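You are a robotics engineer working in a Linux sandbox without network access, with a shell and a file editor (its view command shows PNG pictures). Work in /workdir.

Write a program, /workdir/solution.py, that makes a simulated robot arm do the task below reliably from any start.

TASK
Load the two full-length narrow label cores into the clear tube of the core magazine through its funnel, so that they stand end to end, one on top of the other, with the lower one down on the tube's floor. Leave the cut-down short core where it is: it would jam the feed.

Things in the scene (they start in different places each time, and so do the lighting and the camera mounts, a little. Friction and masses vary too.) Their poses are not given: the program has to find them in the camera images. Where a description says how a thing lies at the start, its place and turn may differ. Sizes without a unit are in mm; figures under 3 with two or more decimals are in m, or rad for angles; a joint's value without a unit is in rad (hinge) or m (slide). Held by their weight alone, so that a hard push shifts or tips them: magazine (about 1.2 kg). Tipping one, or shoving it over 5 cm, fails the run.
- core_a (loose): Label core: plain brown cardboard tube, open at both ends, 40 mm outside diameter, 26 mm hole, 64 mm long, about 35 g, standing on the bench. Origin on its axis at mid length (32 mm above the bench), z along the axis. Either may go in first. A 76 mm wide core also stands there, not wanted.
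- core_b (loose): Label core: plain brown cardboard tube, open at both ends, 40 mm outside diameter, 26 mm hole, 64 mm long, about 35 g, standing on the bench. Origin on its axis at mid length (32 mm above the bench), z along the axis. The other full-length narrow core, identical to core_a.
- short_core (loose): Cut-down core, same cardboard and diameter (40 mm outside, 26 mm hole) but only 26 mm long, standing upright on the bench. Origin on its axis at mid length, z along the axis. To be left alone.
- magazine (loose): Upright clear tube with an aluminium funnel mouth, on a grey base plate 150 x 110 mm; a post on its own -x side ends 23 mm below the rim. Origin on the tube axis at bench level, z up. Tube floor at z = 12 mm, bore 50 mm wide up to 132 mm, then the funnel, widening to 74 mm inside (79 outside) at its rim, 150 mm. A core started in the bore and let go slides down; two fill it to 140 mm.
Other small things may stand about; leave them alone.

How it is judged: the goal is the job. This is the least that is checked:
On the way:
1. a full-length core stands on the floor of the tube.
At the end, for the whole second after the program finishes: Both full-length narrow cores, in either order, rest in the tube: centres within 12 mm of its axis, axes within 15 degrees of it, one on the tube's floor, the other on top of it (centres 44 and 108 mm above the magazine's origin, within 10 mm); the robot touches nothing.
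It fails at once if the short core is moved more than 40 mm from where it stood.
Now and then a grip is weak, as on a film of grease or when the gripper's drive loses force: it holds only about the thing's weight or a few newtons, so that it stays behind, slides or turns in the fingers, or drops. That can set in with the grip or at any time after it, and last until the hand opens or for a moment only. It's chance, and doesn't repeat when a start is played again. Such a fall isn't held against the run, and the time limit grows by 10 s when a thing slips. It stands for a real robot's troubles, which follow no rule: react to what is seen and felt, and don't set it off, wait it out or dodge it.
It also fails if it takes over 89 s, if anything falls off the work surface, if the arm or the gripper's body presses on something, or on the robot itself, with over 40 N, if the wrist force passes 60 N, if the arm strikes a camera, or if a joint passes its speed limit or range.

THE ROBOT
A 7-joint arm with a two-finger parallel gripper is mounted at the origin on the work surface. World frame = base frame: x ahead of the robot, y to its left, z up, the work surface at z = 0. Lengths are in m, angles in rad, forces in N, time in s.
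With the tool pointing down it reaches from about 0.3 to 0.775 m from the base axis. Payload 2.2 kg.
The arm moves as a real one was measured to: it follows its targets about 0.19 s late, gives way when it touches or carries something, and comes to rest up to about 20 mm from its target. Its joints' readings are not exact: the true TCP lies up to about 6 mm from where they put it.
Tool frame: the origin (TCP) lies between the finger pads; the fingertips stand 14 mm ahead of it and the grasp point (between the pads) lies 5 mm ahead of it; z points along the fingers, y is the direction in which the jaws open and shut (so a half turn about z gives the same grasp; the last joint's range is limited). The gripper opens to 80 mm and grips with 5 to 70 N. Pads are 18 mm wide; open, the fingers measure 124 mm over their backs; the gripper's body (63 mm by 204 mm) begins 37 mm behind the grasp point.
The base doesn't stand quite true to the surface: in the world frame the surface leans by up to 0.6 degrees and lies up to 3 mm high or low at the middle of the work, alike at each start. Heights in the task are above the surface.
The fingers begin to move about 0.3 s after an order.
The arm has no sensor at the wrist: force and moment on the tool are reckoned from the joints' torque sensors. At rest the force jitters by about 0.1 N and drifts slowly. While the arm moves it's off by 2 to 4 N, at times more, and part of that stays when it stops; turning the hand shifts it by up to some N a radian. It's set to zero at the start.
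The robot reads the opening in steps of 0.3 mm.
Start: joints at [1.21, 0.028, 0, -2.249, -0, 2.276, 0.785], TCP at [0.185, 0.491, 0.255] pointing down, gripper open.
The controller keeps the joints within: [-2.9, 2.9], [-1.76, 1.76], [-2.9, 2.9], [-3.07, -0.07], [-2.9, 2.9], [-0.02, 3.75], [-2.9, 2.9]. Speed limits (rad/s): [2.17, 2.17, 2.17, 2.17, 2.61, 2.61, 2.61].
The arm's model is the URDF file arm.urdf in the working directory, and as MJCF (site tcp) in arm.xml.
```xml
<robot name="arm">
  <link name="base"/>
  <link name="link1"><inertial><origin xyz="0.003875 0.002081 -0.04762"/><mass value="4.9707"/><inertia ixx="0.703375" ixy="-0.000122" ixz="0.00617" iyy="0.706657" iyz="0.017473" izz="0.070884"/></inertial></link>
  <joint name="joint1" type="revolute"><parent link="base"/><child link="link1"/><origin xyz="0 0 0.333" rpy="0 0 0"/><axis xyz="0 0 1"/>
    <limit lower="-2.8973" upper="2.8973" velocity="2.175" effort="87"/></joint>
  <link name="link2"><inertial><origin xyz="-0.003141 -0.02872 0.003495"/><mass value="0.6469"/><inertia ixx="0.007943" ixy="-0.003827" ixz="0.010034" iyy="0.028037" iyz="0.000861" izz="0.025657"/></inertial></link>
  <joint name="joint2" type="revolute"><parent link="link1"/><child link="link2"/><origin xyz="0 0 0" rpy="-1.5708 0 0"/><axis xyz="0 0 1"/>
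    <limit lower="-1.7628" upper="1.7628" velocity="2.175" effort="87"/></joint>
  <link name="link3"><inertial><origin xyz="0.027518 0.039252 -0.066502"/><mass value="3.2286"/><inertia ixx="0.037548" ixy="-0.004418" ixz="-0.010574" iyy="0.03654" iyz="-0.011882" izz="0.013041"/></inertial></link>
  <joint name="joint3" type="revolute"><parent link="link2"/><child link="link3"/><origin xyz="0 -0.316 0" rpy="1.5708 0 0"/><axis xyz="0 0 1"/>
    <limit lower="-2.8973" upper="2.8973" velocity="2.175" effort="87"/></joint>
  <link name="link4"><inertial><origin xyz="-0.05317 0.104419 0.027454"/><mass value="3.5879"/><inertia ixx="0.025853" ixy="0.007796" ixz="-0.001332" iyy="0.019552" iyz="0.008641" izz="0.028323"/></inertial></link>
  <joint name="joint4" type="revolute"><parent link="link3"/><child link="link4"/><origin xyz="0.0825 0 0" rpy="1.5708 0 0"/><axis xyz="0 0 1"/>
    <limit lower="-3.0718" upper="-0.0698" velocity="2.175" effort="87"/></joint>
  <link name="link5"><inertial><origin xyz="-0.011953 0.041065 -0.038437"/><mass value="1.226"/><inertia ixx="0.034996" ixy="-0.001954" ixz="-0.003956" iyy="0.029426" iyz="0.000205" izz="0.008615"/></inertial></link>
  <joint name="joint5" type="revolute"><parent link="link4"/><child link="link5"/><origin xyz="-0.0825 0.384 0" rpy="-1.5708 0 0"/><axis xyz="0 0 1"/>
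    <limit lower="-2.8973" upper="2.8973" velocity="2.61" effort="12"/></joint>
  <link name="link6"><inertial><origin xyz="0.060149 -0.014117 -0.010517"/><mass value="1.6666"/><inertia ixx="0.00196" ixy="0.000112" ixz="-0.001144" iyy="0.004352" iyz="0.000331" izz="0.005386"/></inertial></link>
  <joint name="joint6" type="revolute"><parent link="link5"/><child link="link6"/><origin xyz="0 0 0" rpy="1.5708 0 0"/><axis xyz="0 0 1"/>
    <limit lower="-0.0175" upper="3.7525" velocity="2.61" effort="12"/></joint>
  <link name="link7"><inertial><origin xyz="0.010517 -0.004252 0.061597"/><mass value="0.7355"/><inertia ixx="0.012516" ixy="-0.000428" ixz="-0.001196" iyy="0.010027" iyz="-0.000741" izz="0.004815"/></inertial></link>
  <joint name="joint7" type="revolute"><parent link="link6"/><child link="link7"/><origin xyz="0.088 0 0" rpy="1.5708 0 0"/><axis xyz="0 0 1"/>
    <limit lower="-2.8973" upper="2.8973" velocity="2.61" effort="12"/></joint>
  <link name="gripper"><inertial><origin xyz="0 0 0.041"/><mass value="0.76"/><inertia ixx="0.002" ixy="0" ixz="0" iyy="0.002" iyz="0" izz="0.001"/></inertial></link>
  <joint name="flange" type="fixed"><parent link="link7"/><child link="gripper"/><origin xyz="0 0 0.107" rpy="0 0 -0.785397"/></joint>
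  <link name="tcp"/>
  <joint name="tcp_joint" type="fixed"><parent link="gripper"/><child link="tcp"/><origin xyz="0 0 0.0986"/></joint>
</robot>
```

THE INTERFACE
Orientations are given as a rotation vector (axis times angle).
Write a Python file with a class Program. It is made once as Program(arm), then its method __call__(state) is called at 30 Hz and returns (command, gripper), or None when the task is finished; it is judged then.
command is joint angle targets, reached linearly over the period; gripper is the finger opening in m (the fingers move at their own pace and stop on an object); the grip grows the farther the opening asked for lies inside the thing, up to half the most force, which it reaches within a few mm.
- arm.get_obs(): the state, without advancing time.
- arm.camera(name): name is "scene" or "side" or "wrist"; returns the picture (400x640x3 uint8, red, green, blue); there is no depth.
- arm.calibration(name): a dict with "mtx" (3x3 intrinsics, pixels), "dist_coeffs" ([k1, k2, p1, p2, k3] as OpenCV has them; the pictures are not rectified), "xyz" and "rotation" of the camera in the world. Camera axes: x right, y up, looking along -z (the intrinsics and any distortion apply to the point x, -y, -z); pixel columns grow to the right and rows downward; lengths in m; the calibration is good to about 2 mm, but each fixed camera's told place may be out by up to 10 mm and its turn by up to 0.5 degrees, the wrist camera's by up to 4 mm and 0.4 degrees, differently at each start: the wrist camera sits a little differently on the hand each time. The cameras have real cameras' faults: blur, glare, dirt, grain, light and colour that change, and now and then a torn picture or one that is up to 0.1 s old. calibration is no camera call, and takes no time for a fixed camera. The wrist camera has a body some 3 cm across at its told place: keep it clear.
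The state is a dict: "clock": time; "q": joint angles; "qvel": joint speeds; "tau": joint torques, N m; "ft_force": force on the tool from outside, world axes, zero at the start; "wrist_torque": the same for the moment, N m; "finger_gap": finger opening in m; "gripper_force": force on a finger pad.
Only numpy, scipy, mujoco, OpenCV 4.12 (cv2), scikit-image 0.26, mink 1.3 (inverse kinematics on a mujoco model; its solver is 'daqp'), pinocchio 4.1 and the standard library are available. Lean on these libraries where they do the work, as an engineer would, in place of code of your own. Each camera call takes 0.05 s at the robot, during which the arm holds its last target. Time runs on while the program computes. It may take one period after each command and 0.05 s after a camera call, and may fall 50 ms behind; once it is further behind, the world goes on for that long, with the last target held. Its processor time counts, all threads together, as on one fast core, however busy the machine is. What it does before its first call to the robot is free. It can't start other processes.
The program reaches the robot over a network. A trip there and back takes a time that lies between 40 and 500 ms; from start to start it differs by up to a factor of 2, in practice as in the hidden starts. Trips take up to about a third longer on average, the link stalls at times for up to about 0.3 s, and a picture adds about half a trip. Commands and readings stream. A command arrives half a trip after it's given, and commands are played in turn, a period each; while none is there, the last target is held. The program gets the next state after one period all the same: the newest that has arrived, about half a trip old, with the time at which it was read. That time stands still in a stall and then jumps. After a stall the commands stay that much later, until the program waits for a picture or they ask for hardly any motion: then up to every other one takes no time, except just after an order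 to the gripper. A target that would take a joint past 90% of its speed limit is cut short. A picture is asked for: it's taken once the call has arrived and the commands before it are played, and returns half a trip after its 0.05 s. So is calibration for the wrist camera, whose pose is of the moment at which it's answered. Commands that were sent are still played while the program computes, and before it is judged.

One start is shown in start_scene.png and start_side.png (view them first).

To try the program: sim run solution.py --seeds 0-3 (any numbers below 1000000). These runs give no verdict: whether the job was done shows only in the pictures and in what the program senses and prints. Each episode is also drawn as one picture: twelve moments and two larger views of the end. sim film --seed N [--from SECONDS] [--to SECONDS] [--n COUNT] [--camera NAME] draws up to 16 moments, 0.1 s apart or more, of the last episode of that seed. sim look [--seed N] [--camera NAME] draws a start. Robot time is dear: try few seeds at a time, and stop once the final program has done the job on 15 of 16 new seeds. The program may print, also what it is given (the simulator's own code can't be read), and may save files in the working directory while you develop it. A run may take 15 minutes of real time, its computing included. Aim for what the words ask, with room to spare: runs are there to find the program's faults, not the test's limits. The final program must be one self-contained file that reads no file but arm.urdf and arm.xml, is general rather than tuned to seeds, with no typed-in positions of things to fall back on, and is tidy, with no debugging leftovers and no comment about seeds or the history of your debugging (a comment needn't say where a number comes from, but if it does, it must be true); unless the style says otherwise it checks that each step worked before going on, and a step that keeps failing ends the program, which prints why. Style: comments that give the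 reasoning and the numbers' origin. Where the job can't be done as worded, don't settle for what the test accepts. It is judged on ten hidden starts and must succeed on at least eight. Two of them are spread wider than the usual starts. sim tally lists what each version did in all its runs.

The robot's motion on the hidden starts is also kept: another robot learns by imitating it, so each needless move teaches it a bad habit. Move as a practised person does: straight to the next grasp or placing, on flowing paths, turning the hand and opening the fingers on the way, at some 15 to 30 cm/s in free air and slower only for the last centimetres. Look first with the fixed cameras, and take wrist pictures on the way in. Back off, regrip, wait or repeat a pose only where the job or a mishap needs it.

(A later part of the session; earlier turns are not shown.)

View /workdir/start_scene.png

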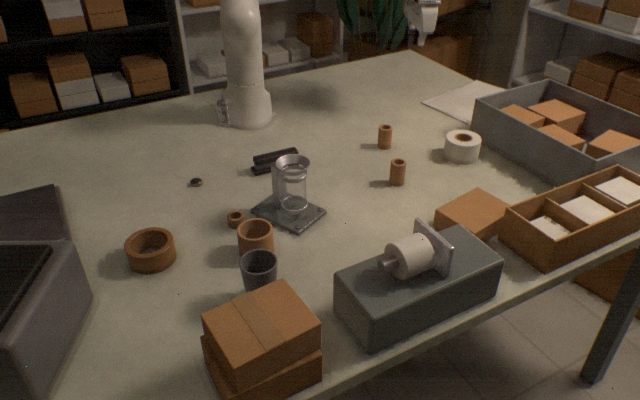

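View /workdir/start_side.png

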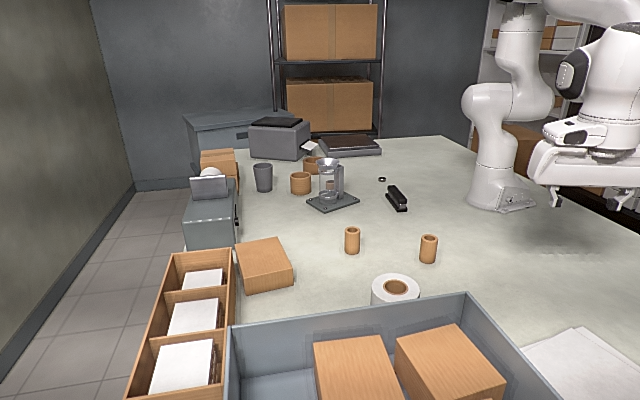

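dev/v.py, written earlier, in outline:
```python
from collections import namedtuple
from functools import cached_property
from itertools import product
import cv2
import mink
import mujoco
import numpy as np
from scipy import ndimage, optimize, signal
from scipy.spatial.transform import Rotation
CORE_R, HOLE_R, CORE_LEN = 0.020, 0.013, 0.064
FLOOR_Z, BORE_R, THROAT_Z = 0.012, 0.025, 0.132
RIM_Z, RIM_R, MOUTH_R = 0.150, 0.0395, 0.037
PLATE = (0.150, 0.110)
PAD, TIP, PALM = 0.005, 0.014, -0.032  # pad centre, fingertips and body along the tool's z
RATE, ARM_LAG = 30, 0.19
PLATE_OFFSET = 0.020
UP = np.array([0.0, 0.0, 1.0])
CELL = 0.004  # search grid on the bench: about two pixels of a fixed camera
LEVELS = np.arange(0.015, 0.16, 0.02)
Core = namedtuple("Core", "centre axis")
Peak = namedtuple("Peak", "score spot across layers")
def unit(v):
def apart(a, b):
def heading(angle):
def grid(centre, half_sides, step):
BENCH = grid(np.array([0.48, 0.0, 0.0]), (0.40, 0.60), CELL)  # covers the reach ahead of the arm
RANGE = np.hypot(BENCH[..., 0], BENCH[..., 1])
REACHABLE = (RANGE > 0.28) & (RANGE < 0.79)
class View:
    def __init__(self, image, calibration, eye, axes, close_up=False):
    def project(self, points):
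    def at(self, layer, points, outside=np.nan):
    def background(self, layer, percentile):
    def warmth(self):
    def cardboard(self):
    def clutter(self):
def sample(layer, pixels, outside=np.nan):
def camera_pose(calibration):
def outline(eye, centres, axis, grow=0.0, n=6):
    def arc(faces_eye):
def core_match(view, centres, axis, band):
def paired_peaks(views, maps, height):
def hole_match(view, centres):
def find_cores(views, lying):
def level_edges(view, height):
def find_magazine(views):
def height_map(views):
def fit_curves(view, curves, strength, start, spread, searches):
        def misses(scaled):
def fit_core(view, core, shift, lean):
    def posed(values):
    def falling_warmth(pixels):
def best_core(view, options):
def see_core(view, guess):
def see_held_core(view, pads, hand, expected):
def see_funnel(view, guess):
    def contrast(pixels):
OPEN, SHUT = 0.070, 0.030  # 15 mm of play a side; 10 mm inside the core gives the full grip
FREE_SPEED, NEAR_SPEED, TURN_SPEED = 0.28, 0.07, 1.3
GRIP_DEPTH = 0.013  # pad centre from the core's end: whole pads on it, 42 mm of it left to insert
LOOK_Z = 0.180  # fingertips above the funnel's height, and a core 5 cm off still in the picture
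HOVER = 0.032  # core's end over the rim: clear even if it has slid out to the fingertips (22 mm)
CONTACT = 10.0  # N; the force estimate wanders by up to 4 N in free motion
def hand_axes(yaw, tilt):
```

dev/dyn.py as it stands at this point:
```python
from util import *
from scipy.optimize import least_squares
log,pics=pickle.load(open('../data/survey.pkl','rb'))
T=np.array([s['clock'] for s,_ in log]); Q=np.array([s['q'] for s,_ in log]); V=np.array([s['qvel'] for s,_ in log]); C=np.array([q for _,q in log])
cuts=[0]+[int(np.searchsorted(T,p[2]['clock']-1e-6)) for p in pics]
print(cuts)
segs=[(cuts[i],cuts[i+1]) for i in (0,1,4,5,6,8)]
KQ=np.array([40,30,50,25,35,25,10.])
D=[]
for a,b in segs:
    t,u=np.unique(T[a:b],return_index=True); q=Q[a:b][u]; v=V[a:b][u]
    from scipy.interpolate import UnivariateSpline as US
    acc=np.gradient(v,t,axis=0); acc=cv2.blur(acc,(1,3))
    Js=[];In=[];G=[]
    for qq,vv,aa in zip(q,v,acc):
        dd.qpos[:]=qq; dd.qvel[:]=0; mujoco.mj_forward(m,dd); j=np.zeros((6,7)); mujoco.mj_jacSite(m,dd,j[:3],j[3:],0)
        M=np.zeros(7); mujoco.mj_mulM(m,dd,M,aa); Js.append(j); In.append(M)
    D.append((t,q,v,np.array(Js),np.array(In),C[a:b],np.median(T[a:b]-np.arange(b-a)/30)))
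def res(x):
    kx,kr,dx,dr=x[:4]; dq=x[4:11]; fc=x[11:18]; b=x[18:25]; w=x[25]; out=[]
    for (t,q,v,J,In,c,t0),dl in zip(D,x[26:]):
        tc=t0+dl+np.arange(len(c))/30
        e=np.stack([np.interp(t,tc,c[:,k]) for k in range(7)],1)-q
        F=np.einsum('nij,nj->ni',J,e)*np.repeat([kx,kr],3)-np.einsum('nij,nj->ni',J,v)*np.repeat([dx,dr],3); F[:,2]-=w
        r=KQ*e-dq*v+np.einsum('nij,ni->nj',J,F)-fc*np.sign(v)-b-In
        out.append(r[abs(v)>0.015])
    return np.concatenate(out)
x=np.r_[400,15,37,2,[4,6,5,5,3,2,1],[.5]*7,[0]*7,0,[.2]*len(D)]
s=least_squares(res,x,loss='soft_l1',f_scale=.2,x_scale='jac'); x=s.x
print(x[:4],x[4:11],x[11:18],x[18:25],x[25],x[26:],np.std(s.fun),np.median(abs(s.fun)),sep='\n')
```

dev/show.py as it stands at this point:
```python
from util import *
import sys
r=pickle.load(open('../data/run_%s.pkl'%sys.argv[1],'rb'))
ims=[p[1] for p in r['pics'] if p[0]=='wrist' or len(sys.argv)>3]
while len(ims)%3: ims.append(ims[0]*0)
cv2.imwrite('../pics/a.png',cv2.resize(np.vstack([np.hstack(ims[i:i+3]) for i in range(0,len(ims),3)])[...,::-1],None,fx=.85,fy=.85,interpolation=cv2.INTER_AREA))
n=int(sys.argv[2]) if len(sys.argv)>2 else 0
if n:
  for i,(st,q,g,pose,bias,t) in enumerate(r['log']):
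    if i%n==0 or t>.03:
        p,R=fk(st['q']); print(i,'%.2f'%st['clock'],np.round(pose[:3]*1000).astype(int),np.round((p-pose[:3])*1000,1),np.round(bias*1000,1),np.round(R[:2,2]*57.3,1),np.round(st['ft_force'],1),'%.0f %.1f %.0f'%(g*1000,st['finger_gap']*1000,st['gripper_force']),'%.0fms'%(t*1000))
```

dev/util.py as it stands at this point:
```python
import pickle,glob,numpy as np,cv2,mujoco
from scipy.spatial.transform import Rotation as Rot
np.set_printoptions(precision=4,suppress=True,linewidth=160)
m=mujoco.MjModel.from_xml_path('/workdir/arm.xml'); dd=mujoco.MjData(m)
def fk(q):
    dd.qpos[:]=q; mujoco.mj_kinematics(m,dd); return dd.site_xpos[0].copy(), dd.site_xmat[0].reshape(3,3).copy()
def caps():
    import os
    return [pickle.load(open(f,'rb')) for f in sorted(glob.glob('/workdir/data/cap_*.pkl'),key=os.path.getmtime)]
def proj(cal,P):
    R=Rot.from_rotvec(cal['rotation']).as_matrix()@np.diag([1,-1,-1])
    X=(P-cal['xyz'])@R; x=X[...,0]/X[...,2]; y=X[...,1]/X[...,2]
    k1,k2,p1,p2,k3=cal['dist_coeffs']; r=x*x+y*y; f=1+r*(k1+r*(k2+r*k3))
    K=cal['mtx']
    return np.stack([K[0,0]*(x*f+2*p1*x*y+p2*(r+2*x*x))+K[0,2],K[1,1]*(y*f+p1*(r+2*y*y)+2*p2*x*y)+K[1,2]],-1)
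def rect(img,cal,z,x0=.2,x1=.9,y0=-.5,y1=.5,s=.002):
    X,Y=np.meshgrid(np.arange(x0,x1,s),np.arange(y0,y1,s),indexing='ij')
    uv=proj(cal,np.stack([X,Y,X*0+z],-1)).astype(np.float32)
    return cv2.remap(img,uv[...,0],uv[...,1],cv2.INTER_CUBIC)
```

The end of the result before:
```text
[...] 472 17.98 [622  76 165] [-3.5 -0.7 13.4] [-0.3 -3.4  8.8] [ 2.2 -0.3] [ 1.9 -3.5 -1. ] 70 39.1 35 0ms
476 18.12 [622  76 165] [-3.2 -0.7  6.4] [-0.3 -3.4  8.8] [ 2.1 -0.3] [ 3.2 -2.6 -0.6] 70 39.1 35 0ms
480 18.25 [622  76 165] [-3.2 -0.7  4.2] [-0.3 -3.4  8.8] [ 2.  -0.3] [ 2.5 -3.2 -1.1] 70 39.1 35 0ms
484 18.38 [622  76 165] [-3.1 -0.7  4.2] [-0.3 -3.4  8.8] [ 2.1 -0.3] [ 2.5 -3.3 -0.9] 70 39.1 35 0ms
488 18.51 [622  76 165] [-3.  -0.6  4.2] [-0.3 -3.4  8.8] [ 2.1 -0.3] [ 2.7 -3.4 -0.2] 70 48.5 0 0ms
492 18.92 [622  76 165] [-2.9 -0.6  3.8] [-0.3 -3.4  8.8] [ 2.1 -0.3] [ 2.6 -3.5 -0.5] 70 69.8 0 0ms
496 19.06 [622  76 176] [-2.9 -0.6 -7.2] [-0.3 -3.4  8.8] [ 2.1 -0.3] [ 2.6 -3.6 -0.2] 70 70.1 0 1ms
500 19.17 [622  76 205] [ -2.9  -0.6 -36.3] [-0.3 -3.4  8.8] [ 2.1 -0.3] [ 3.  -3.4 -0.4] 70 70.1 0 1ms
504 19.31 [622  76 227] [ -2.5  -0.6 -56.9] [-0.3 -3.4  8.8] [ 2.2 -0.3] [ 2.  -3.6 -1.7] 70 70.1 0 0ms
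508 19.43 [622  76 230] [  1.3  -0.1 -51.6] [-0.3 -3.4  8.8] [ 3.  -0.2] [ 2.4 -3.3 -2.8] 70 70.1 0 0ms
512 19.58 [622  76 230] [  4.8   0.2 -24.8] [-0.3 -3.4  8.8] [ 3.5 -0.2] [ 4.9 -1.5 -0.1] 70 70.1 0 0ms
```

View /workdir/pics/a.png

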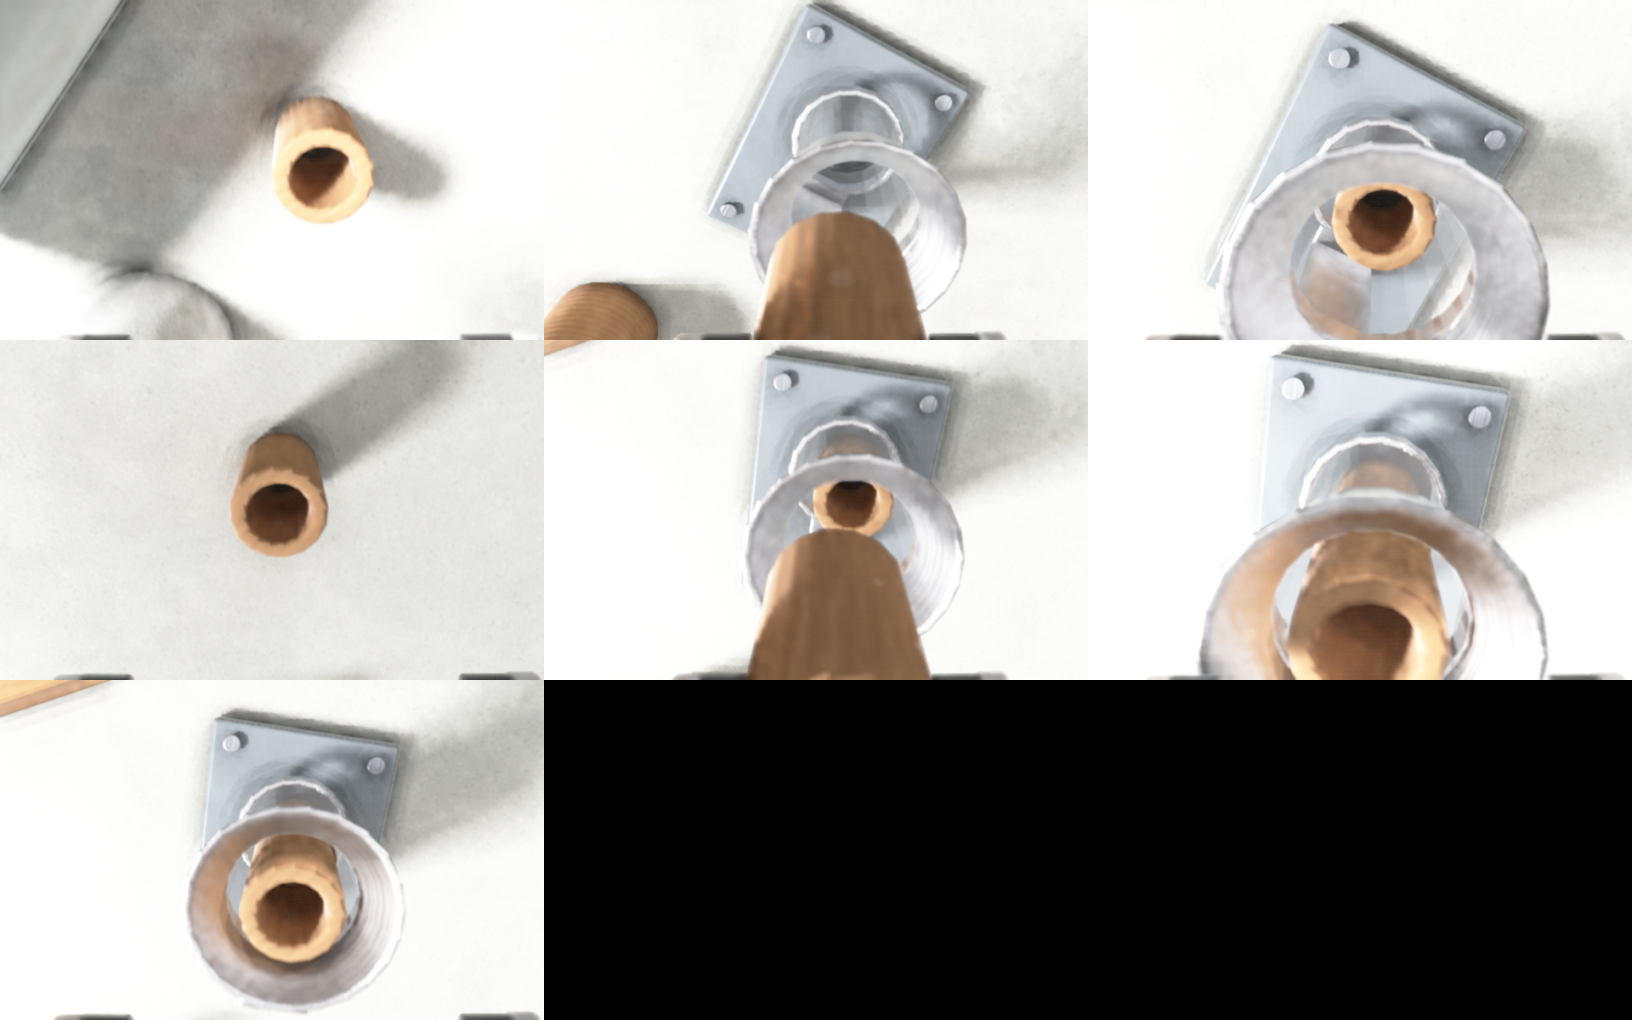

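```bash
cd /workdir/dev; cat > dyn.py <<'E'
from util import *
from scipy.optimize import least_squares
import sys
runs=[]
log,pics=pickle.load(open('../data/survey.pkl','rb'))
runs.append((log,[(0,85),(85,130),(313,355),(355,439),(439,484),(562,639)]))
for f in sorted(glob.glob('../data/run_*.pkl'))[:5]:
    r=pickle.load(open(f,'rb')); c=sorted(set([p[3] for p in r['pics']]+[len(r['log'])]))
    runs.append((r['log'],[(a+1,b) for a,b in zip(c,c[1:]) if b-a>15]))
D=[]
for log,segs in runs:
  T=np.array([l[0]['clock'] for l in log]); Q=np.array([l[0]['q'] for l in log]); V=np.array([l[0]['qvel'] for l in log]); C=np.array([l[1] for l in log])
  for a,b in segs:
    t,u=np.unique(T[a:b],return_index=True); q=Q[a:b][u]; v=V[a:b][u]
    if np.diff(t).max()>0.13: continue
    acc=cv2.blur(np.gradient(v,t,axis=0),(1,3))
    Js=[];In=[]
    for qq,vv,aa in zip(q,v,acc):
        dd.qpos[:]=qq; dd.qvel[:]=0; mujoco.mj_forward(m,dd); j=np.zeros((6,7)); mujoco.mj_jacSite(m,dd,j[:3],j[3:],0)
        M=np.zeros(7); mujoco.mj_mulM(m,dd,M,aa); Js.append(j); In.append(M)
    D.append((t,q,v,np.array(Js),np.array(In),C[a:b],np.median(T[a:b]-np.arange(b-a)/30)))
print(len(D))
KQ=np.array([40,30,50,25,35,25,10.]); DQ=np.array([4,6,5,5,3,2,1.])
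def res(x,split=False):
    kx,kr,dx,dr=x[:4]; dq=x[4:11]; fc=x[11:18]; b=x[18:25]; w=x[25]; kq=x[26:33]; out=[];RR=[];MM=[]
    for (t,q,v,J,In,c,t0),dl in zip(D,x[33:]):
        tc=t0+dl+np.arange(len(c))/30
        e=np.stack([np.interp(t,tc,c[:,k]) for k in range(7)],1)-q
        F=np.einsum('nij,nj->ni',J,e)*np.repeat([kx,kr],3)-np.einsum('nij,nj->ni',J,v)*np.repeat([dx,dr],3); F[:,2]-=w
        r=kq*e-dq*v+np.einsum('nij,ni->nj',J,F)-fc*np.sign(v)-b-In
        out.append(r[abs(v)>0.008]); RR.append(r+fc*np.sign(v)); MM.append(v)
    if split: return np.vstack(RR),np.vstack(MM)
    return np.concatenate(out+[(kq/KQ-1)*30,(dq/DQ-1)*1,b*.3,(fc-.5)*.3])
x=np.r_[400,15,37,2,DQ,[.5]*7,[0]*7,0,KQ,[.2]*len(D)]
s=least_squares(res,x,loss='soft_l1',f_scale=.2,x_scale='jac'); x=s.x
print('kx kr dx dr',x[:4],'dq',x[4:11],'fc',x[11:18],'b',x[18:25],x[25],'kq',x[26:33],x[33:],np.std(s.fun),np.median(abs(s.fun)),sep='\n')
R,V=res(x,True)
for k in range(7):
    print(k,[ '%.2f/%.2f(%d)'%(np.median(R[mk,k]),np.std(R[mk,k]),mk.sum()) if mk.any() else '-' for mk in [(V[:,k]>lo)&(V[:,k]<hi) for lo,hi in ((-9,-.15),(-.15,-.03),(-.03,-.008),(-.004,.004),(.008,.03),(.03,.15),(.15,9))]])
E
python dyn.py
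python - <<'E'
from util import *
from v import *
r=pickle.load(open('../data/run_104340.pkl','rb')); ims=[]
for k in (3,6):
    n,im,st,i=r['pics'][k]; p,R=fk(st['q']); v=View(im,r['cal']['wrist'],p+R@r['mount'][0],R@r['mount'][1],True)
    c=see_held_core(v,p+PAD*R[:,2],R,R[:,2]); print(st['qvel'])
    a=cv2.resize(im[220:400,220:480],None,fx=3,fy=3,interpolation=cv2.INTER_CUBIC)
    b=cv2.resize(np.repeat(np.clip(v.warmth*200+30,0,255).astype(np.uint8)[220:400,220:480,None],3,2),None,fx=3,fy=3)
    for u in v.project(outline(v.eye,*c,n=24)):
        for z in (a,b): cv2.circle(z,tuple(((u-[220,220]+.5)*3).astype(int).tolist()),2,(0,255,0),-1)
    ims.append(np.hstack([a,b]))
cv2.imwrite('../pics/a.png',np.vstack(ims)[...,::-1])
E
```

View /workdir/pics/a.png

```text
11
kx kr dx dr
[275.0295   6.4235  31.3537   1.099 ]
dq
[6.0873 6.0622 4.9432 3.7497 2.9402 2.7363 1.2357]
fc
[0.6544 1.0637 0.294  0.5724 0.2385 0.7746 0.333 ]
b
[ 0.1398 -0.8315  0.2418  0.0325 -0.3086 -0.0608  0.0599]
1.108481966170446
kq
[40.0708 31.3315 50.0091 12.4865 34.9959 24.996   9.9948]
[0.3487 0.3333 0.346  0.2969 0.2435 0.2263 0.224  0.227  0.2244 0.2119 0.2226]
0.5137557217919387
0.14716471298457445
0 ['-0.64/0.69(196)', '-0.76/0.38(44)', '-0.76/0.21(33)', '-0.14/0.44(403)', '0.69/0.07(10)', '0.75/0.14(3)', '0.68/0.20(32)']
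1 ['-0.99/0.47(99)', '-1.06/0.29(44)', '-1.18/0.50(13)', '0.64/0.67(265)', '0.99/0.24(40)', '1.12/0.32(90)', '1.06/0.21(177)']
2 ['-', '-', '-0.37/0.90(22)', '-0.23/0.51(679)', '0.29/0.22(10)', '-', '-']
3 ['-0.64/0.27(99)', '-0.46/0.50(63)', '-0.42/0.47(11)', '0.27/0.48(289)', '0.68/0.17(44)', '0.59/0.23(91)', '0.57/0.17(122)']
4 ['-', '-0.21/0.01(6)', '-0.21/0.10(10)', '0.37/0.24(720)', '0.21/0.00(1)', '-', '-']
5 ['-0.66/0.31(85)', '-0.80/0.30(31)', '-0.83/0.33(22)', '0.33/0.50(385)', '0.76/0.18(25)', '0.79/0.26(81)', '0.83/0.19(102)']
6 ['-0.34/0.03(22)', '-0.32/0.04(31)', '-0.34/0.02(22)', '-0.16/0.23(588)', '0.32/0.02(21)', '0.31/0.05(18)', '0.36/0.03(25)']
see_held 0.58 0.88 [-4.1  2.  21.9] [-0.126 -0.008  0.992]
[ 0.0094 -0.0021  0.0135 -0.0033 -0.001   0.0003  0.0004]
see_held 0.62 0.93 [-0.4  1.1 27.7] [-0.071  0.011  0.997]
[ 0.0001  0.0569 -0.0004  0.0721  0.     -0.0274 -0.0032]
```

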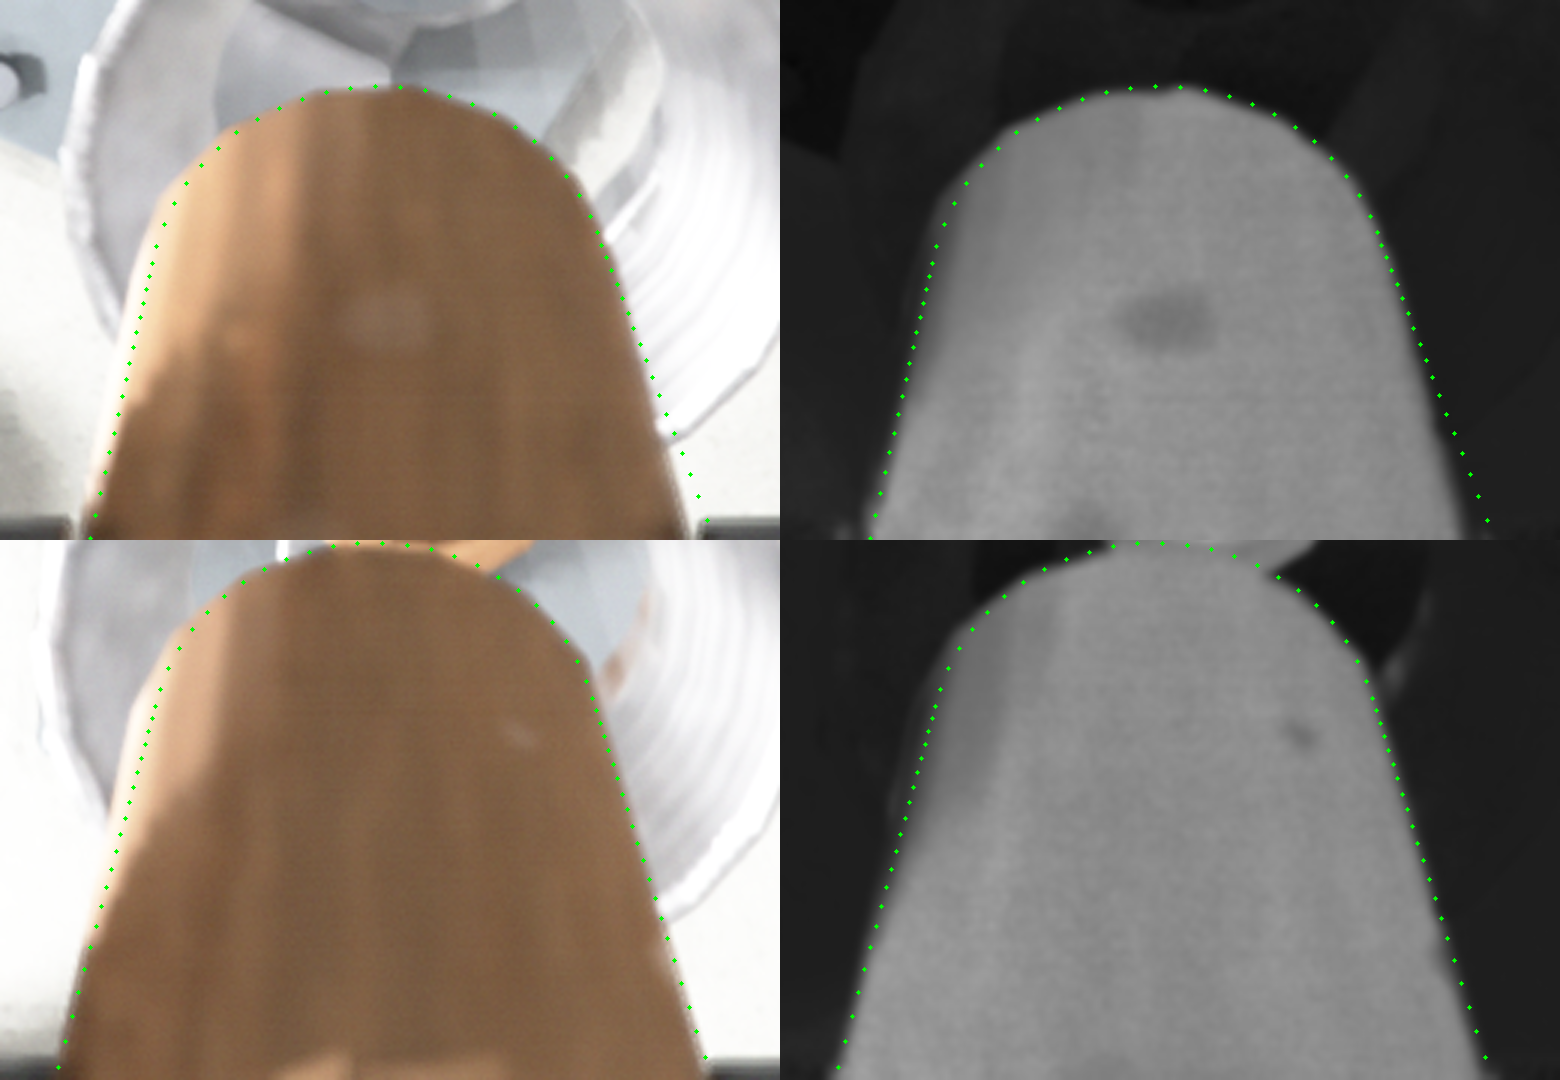

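```bash
cd /workdir/dev; cat > surro.py <<'E'
from util import *
from scipy.optimize import least_squares
from multiprocessing import Pool
class Sim:
    def __init__(s,x,q,v=0):
        s.m=mujoco.MjModel.from_xml_path('/workdir/arm.xml') if not hasattr(Sim,'M') else Sim.M; Sim.M=m=s.m
        m.opt.gravity[:]=0; m.opt.timestep=1/240; m.opt.integrator=mujoco.mjtIntegrator.mjINT_IMPLICITFAST
        s.kx=np.repeat(x[:2],3); s.dx=np.repeat(x[2:4],3); m.dof_damping[:]=x[4:11]; m.dof_frictionloss[:]=abs(x[11:18]); s.b=x[18:25]; s.w=x[25]; s.kq=x[26:33]
        m.dof_solimp[:,:2]=.999; m.dof_solref[:,0]=.009
        s.d=mujoco.MjData(m); s.d.qpos[:]=q; s.d.qvel[:]=v; mujoco.mj_forward(m,s.d); s.j=np.zeros((6,7))
    def step(s,c):
        d=s.d; j=s.j; mujoco.mj_jacSite(s.m,d,j[:3],j[3:],0); e=c-d.qpos
        F=s.kx*(j@e)-s.dx*(j@d.qvel); F[2]-=s.w
        d.qfrc_applied[:]=s.kq*e+j.T@F-s.b+d.qfrc_bias
        mujoco.mj_step(s.m,d)
def load(files,survey=True):
    runs=[]
    if survey:
        log,pics=pickle.load(open('../data/survey.pkl','rb'))
        runs.append((log,[(0,85),(85,130),(313,355),(355,439),(439,484),(562,639)]))
    for f in files:
        r=pickle.load(open(f,'rb')); c=sorted(set([p[3] for p in r['pics']]+[len(r['log'])]))
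        runs.append((r['log'],[(a+1,b) for a,b in zip(c,c[1:]) if b-a>15]))
    D=[]
    for log,segs in runs:
      T=np.array([l[0]['clock'] for l in log]); Q=np.array([l[0]['q'] for l in log]); V=np.array([l[0]['qvel'] for l in log]); C=np.array([l[1] for l in log])
      for a,b in segs:
        a2=a+2
        t,u=np.unique(T[a2:b],return_index=True)
        if np.diff(t).max()>0.13: continue
        D.append((t,Q[a2:b][u],V[a2:b][u],C[a:b],np.median(T[a:b]-np.arange(b-a)/30)))
    return D
def seg(x,S,dl):
    t,q,v,c,t0=S; s=Sim(x,q[0],v[0]); tt=np.arange(t[0],t[-1]+.01,1/240); tc=t0+dl+np.arange(len(c))/30
    cc=np.stack([np.interp(tt,tc,c[:,k]) for k in range(7)],1); o=[]
    for k in cc: o.append(s.d.qpos.copy()); s.step(k)
    o=np.array(o); e=np.stack([np.interp(t,tt,o[:,k]) for k in range(7)],1)-q
    w=1/(1+np.linalg.norm(v,axis=1)/.15)[:,None]
    return (e*w*1000*[1,1,1,1,.5,.5,.3]).ravel()
KQ=np.array([40,30,50,25,35,25,10.]); DQ=np.array([4,6,5,5,3,2,1.])
def res(x):
    return np.concatenate([seg(x,S,dl) for S,dl in zip(D,x[33:])]+[(x[26:33]/KQ-1)*15,(x[4:11]/DQ-1)*5,x[18:25]*2,(x[11:18]-.5)*2])
if __name__=='__main__':
    import sys
    D=load(['../data/run_%s.pkl'%k for k in sys.argv[1:]])
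    x=np.r_[400,15,37,2,DQ,[.6,1.2,.5,.8,.3,.8,.33],[0]*7,3,KQ,[.33]*4,[.23]*(len(D)-4)]
    h=np.r_[10,.4,1,.05,[.1]*7,[.03]*14,.1,[.6]*7,[.004]*len(D)]
    with Pool(4) as P:
        def jac(x):
            R=P.map(res,[x]+[x+h[i]*np.eye(len(x))[i] for i in range(33)]+[x+h*(np.arange(len(x))>=33)])
            J=np.zeros((len(R[0]),len(x))); J[:,:33]=((np.array(R[1:34])-R[0])/h[:33,None]).T
            o=0
            for i,S in enumerate(D): n=S[1].size; J[o:o+n,33+i]=(R[34]-R[0])[o:o+n]/.004; o+=n
            return J
        s=least_squares(res,x,jac,loss='soft_l1',f_scale=1.,x_scale=h,max_nfev=40); x=s.x
    print('kx kr dx dr',x[:4],'dq',x[4:11],'fc',x[11:18],'b',x[18:25],x[25],'kq',x[26:33],x[33:],np.std(s.fun),np.median(abs(s.fun)),sep='\n'); np.save('x.npy',x)
E
time OMP_NUM_THREADS=1 python surro.py 104340
```

```text
kx kr dx dr
[322.3142  13.3623  31.8161   1.9282]
dq
[7.5457 6.8044 5.1199 4.4866 3.1198 3.2016 1.409 ]
fc
[0.7871 1.1822 0.8075 0.8092 0.5589 1.001  0.4211]
b
[ 0.1239 -0.864   0.1155  0.0031 -0.0094 -0.1047  0.0752]
1.5765944921165151
kq
[52.6932 30.9004 80.4466 19.1944 34.6503 31.6791  9.8631]
[0.3547 0.3472 0.3515 0.3118 0.2482 0.2495 0.2372 0.241  0.23   0.2306 0.2359]
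0.5511157775005459
0.042179372756206035

real	0m28.659s
user	1m31.033s
sys	0m0.310s
```

```bash
cd /workdir/dev; cat > tune.py <<'E'
from surro import *
from v import Kinematics,smooth_path,at_height,bearing,hand_axes
X=np.load('x.npy'); kin=Kinematics()
def J(q):
    dd.qpos[:]=q; mujoco.mj_kinematics(m,dd); mujoco.mj_comPos(m,dd); j=np.zeros((6,7)); mujoco.mj_jacSite(m,dd,j[:3],j[3:],0); return j
def episode(seed,ff,lead,delta,usebias,pert,wait):
    rg=np.random.default_rng(seed); x=X.copy(); x[11:18]*=1+pert*rg.normal(size=7); x[25]+=pert*5*rg.normal()
    q=np.array([1.21,.033,0,-2.249,0,2.276,.785]); sim=Sim(x,q); S=dict(q=q,s=np.zeros(7),c=[q,q],pose=np.r_[fk(q)[0],1.21,0],bias=np.zeros(3),mx=0)
    def send(pose):
        qn=kin.inverse(np.r_[pose[:3]+S['bias'],pose[3:]],S['q']); dq=qn-S['q']; S['q']=qn
        S['s']=np.clip(S['s']+dq/delta,-1,1); j=J(qn)
        K=np.diag(X[26:33])+j.T@np.diag(np.repeat(X[:2],3))@j
        D=np.diag(X[4:11])+j.T@np.diag(np.repeat(X[2:4],3))@j
        c=qn+np.linalg.solve(K,ff*X[11:18]*S['s']+(ff>0)*(X[18:25]+j[2]*X[25])+lead*D@dq*30)
        S['c'].append(c); a,b=S['c'][-3:-1]; S['mx']=max(S['mx'],abs(c-b).max()*30)
        for i in range(8): sim.step(a+(b-a)*(i+1)/8)
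        S['pose']=pose
    def move(legs):
        tr=[]
        for p in smooth_path(S['pose'],legs): send(p); tr.append(sim.d.site_xpos[0].copy())
        return np.array(tr)
    def hold(n):
        for i in range(n): send(S['pose'])
    out=[]
    for k in range(4):
        p=np.r_[rg.uniform(.4,.68),rg.uniform(-.35,.35)*(1,.3)[k%2],(.18,.238)[k%2],0,0]; p[3]=bearing(p)+rg.uniform(-.8,.8)
        move([(at_height(S['pose'],.2),.28),(p,.28)]); hold(wait+1); a=sim.d.site_xpos[0].copy(); hold(1); sp=np.linalg.norm(sim.d.site_xpos[0]-a)*30; e0=np.linalg.norm(sim.d.site_xpos[0]-p[:3])
        if usebias: S['bias']=S['bias']+S['pose'][:3]-sim.d.site_xpos[0]; S['pose']=np.r_[sim.d.site_xpos[0],p[3:]]
        hold(8)
        g=p.copy(); g[:2]+=rg.normal(size=2)*.008; g[2]=(.056,.17)[k%2]
        tr=move([(at_height(g,g[2]+.035),.15),(g,.07)]); hold(8)
        e=sim.d.site_xpos[0]-g[:3]; lat=np.linalg.norm(tr[tr[:,2]<g[2]+.022,:2]-g[:2],axis=1)
        R=sim.d.site_xmat[0].reshape(3,3)
        out.append([e0*1000,sp*1000,np.linalg.norm(e[:2])*1000,lat.max()*1000 if len(lat) else 0,abs(e[2])*1000,np.degrees(np.arccos(-R[2,2])),S['mx']])
    return out
def ev(a):
    o=np.vstack([episode(s,*a) for s in range(8)]); return '%s mean %s max %s'%(a,o.mean(0).round(1),o.max(0).round(1))
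if __name__=='__main__':
    A=[(0,0,.002,1,0,6)]+[(ff,ld,dl,ub,pt,w) for ff,ld,dl,w in ((1,0,.002,6),(1,.5,.002,4),(1,.75,.002,3),(.9,.5,.002,4),(1,.5,.001,4),(1,.5,.005,4)) for ub in (0,1) for pt in (0,.15)]
    print('look err, speed, final lateral, max lateral, z, tilt, cmd speed')
    with Pool(4) as P: print('\n'.join(P.map(ev,A)))
E
OMP_NUM_THREADS=1 python tune.py
```

```text
Traceback (most recent call last):
  File "/workdir/dev/tune.py", line 3, in <module>
    X=np.load('x.npy'); kin=Kinematics()
                            ~~~~~~~~~~^^
  File "/workdir/dev/v.py", line 401, in __init__
    model = mujoco.MjModel.from_xml_path("arm.xml")
ValueError: ParseXML: Error opening file 'arm.xml'
```

```bash
cd /workdir/dev; ln -s ../arm.xml arm.xml; OMP_NUM_THREADS=1 python tune.py
```

```text
look err, speed, final lateral, max lateral, z, tilt, cmd speed
(0, 0, 0.002, 1, 0, 6) mean [8.4 8.4 4.8 5.6 4.1 1.  0.9] max [13.9 14.9 10.9 11.3  8.5  1.2  1.5]
(1, 0, 0.002, 0, 0, 6) mean [4.7 8.4 1.3 2.4 1.8 0.1 1.4] max [ 6.1 16.3  4.2  5.   2.2  0.1  1.5]
(1, 0, 0.002, 0, 0.15, 6) mean [5.1 9.2 1.5 2.5 2.7 0.2 1.4] max [ 6.6 21.1  3.9  4.4  4.   0.4  1.5]
(1, 0, 0.002, 1, 0, 6) mean [6.3 8.4 4.3 4.7 2.  0.1 1.4] max [10.5 16.5  7.1  7.1  7.1  0.1  1.5]
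(1, 0, 0.002, 1, 0.15, 6) mean [6.7 9.2 4.2 4.7 2.1 0.2 1.4] max [11.  20.9  7.2  7.5  7.2  0.4  1.5]
(1, 0.5, 0.002, 0, 0, 4) mean [6.  9.2 1.4 2.3 2.2 0.1 1.7] max [ 8.1 23.2  4.   5.   2.7  0.2  1.7]
(1, 0.5, 0.002, 0, 0.15, 4) mean [6.4 9.9 1.6 2.5 3.1 0.2 1.7] max [ 8.5 24.4  3.9  5.2  4.5  0.4  1.7]
(1, 0.5, 0.002, 1, 0, 4) mean [8.1 9.2 5.9 6.2 2.5 0.1 1.7] max [14.1 23.   8.9  9.2  8.9  0.2  1.7]
(1, 0.5, 0.002, 1, 0.15, 4) mean [8.5 9.9 5.6 6.1 2.6 0.2 1.7] max [13.9 24.   9.   9.2  8.3  0.4  1.7]
(1, 0.75, 0.002, 0, 0, 3) mean [ 7.8 16.5  1.6  2.5  2.8  0.1  1.9] max [11.  35.1  4.1  5.2  3.4  0.2  1.9]
(1, 0.75, 0.002, 0, 0.15, 3) mean [ 8.2 16.5  1.8  2.8  3.7  0.2  1.9] max [11.  36.6  4.1  5.7  5.2  0.4  1.9]
(1, 0.75, 0.002, 1, 0, 3) mean [10.5 16.5  7.9  8.4  3.1  0.1  1.9] max [19.  34.5 10.4 11.  11.   0.2  1.9]
(1, 0.75, 0.002, 1, 0.15, 3) mean [10.9 16.5  7.9  8.5  3.2  0.2  1.9] max [18.6 36.1 10.7 11.4 10.4  0.4  1.9]
(0.9, 0.5, 0.002, 0, 0, 4) mean [5.7 8.3 1.2 2.4 1.6 0.1 1.6] max [ 7.7 21.5  3.8  4.9  2.1  0.2  1.7]
(0.9, 0.5, 0.002, 0, 0.15, 4) mean [6.  9.2 1.5 2.6 2.5 0.2 1.6] max [ 8.1 24.2  3.7  5.1  3.9  0.5  1.7]
(0.9, 0.5, 0.002, 1, 0, 4) mean [7.7 8.4 5.3 5.7 2.2 0.1 1.6] max [13.2 21.5  8.2  8.5  8.2  0.2  1.7]
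(0.9, 0.5, 0.002, 1, 0.15, 4) mean [8.  9.3 5.1 5.5 2.3 0.2 1.6] max [13.1 23.9  8.2  8.3  7.6  0.5  1.7]
(1, 0.5, 0.001, 0, 0, 4) mean [6.  9.2 1.2 2.  2.2 0.1 1.7] max [ 8.2 22.7  3.5  4.5  2.6  0.2  1.7]
(1, 0.5, 0.001, 0, 0.15, 4) mean [6.4 9.9 1.5 2.2 3.1 0.2 1.7] max [ 8.5 24.4  3.5  4.5  4.5  0.4  1.7]
(1, 0.5, 0.001, 1, 0, 4) mean [8.1 9.2 6.  6.2 2.4 0.1 1.7] max [14.1 22.6  8.8  9.1  9.   0.2  1.8]
(1, 0.5, 0.001, 1, 0.15, 4) mean [8.5 9.9 5.7 6.  2.5 0.2 1.7] max [14.  24.   8.9  9.   8.4  0.4  1.8]
(1, 0.5, 0.005, 0, 0, 4) mean [6.1 9.1 1.9 3.  2.1 0.1 1.5] max [ 7.9 21.5  4.8  6.   2.8  0.2  1.7]
(1, 0.5, 0.005, 0, 0.15, 4) mean [6.4 9.7 2.1 3.3 3.1 0.2 1.5] max [ 8.7 24.5  4.7  5.9  4.5  0.4  1.7]
(1, 0.5, 0.005, 1, 0, 4) mean [8.2 9.2 5.6 6.2 2.6 0.1 1.5] max [13.9 22.3  9.   9.4  8.8  0.2  1.7]
(1, 0.5, 0.005, 1, 0.15, 4) mean [8.6 9.9 5.4 6.1 2.7 0.2 1.5] max [13.9 24.1  9.   9.1  8.1  0.4  1.7]
```

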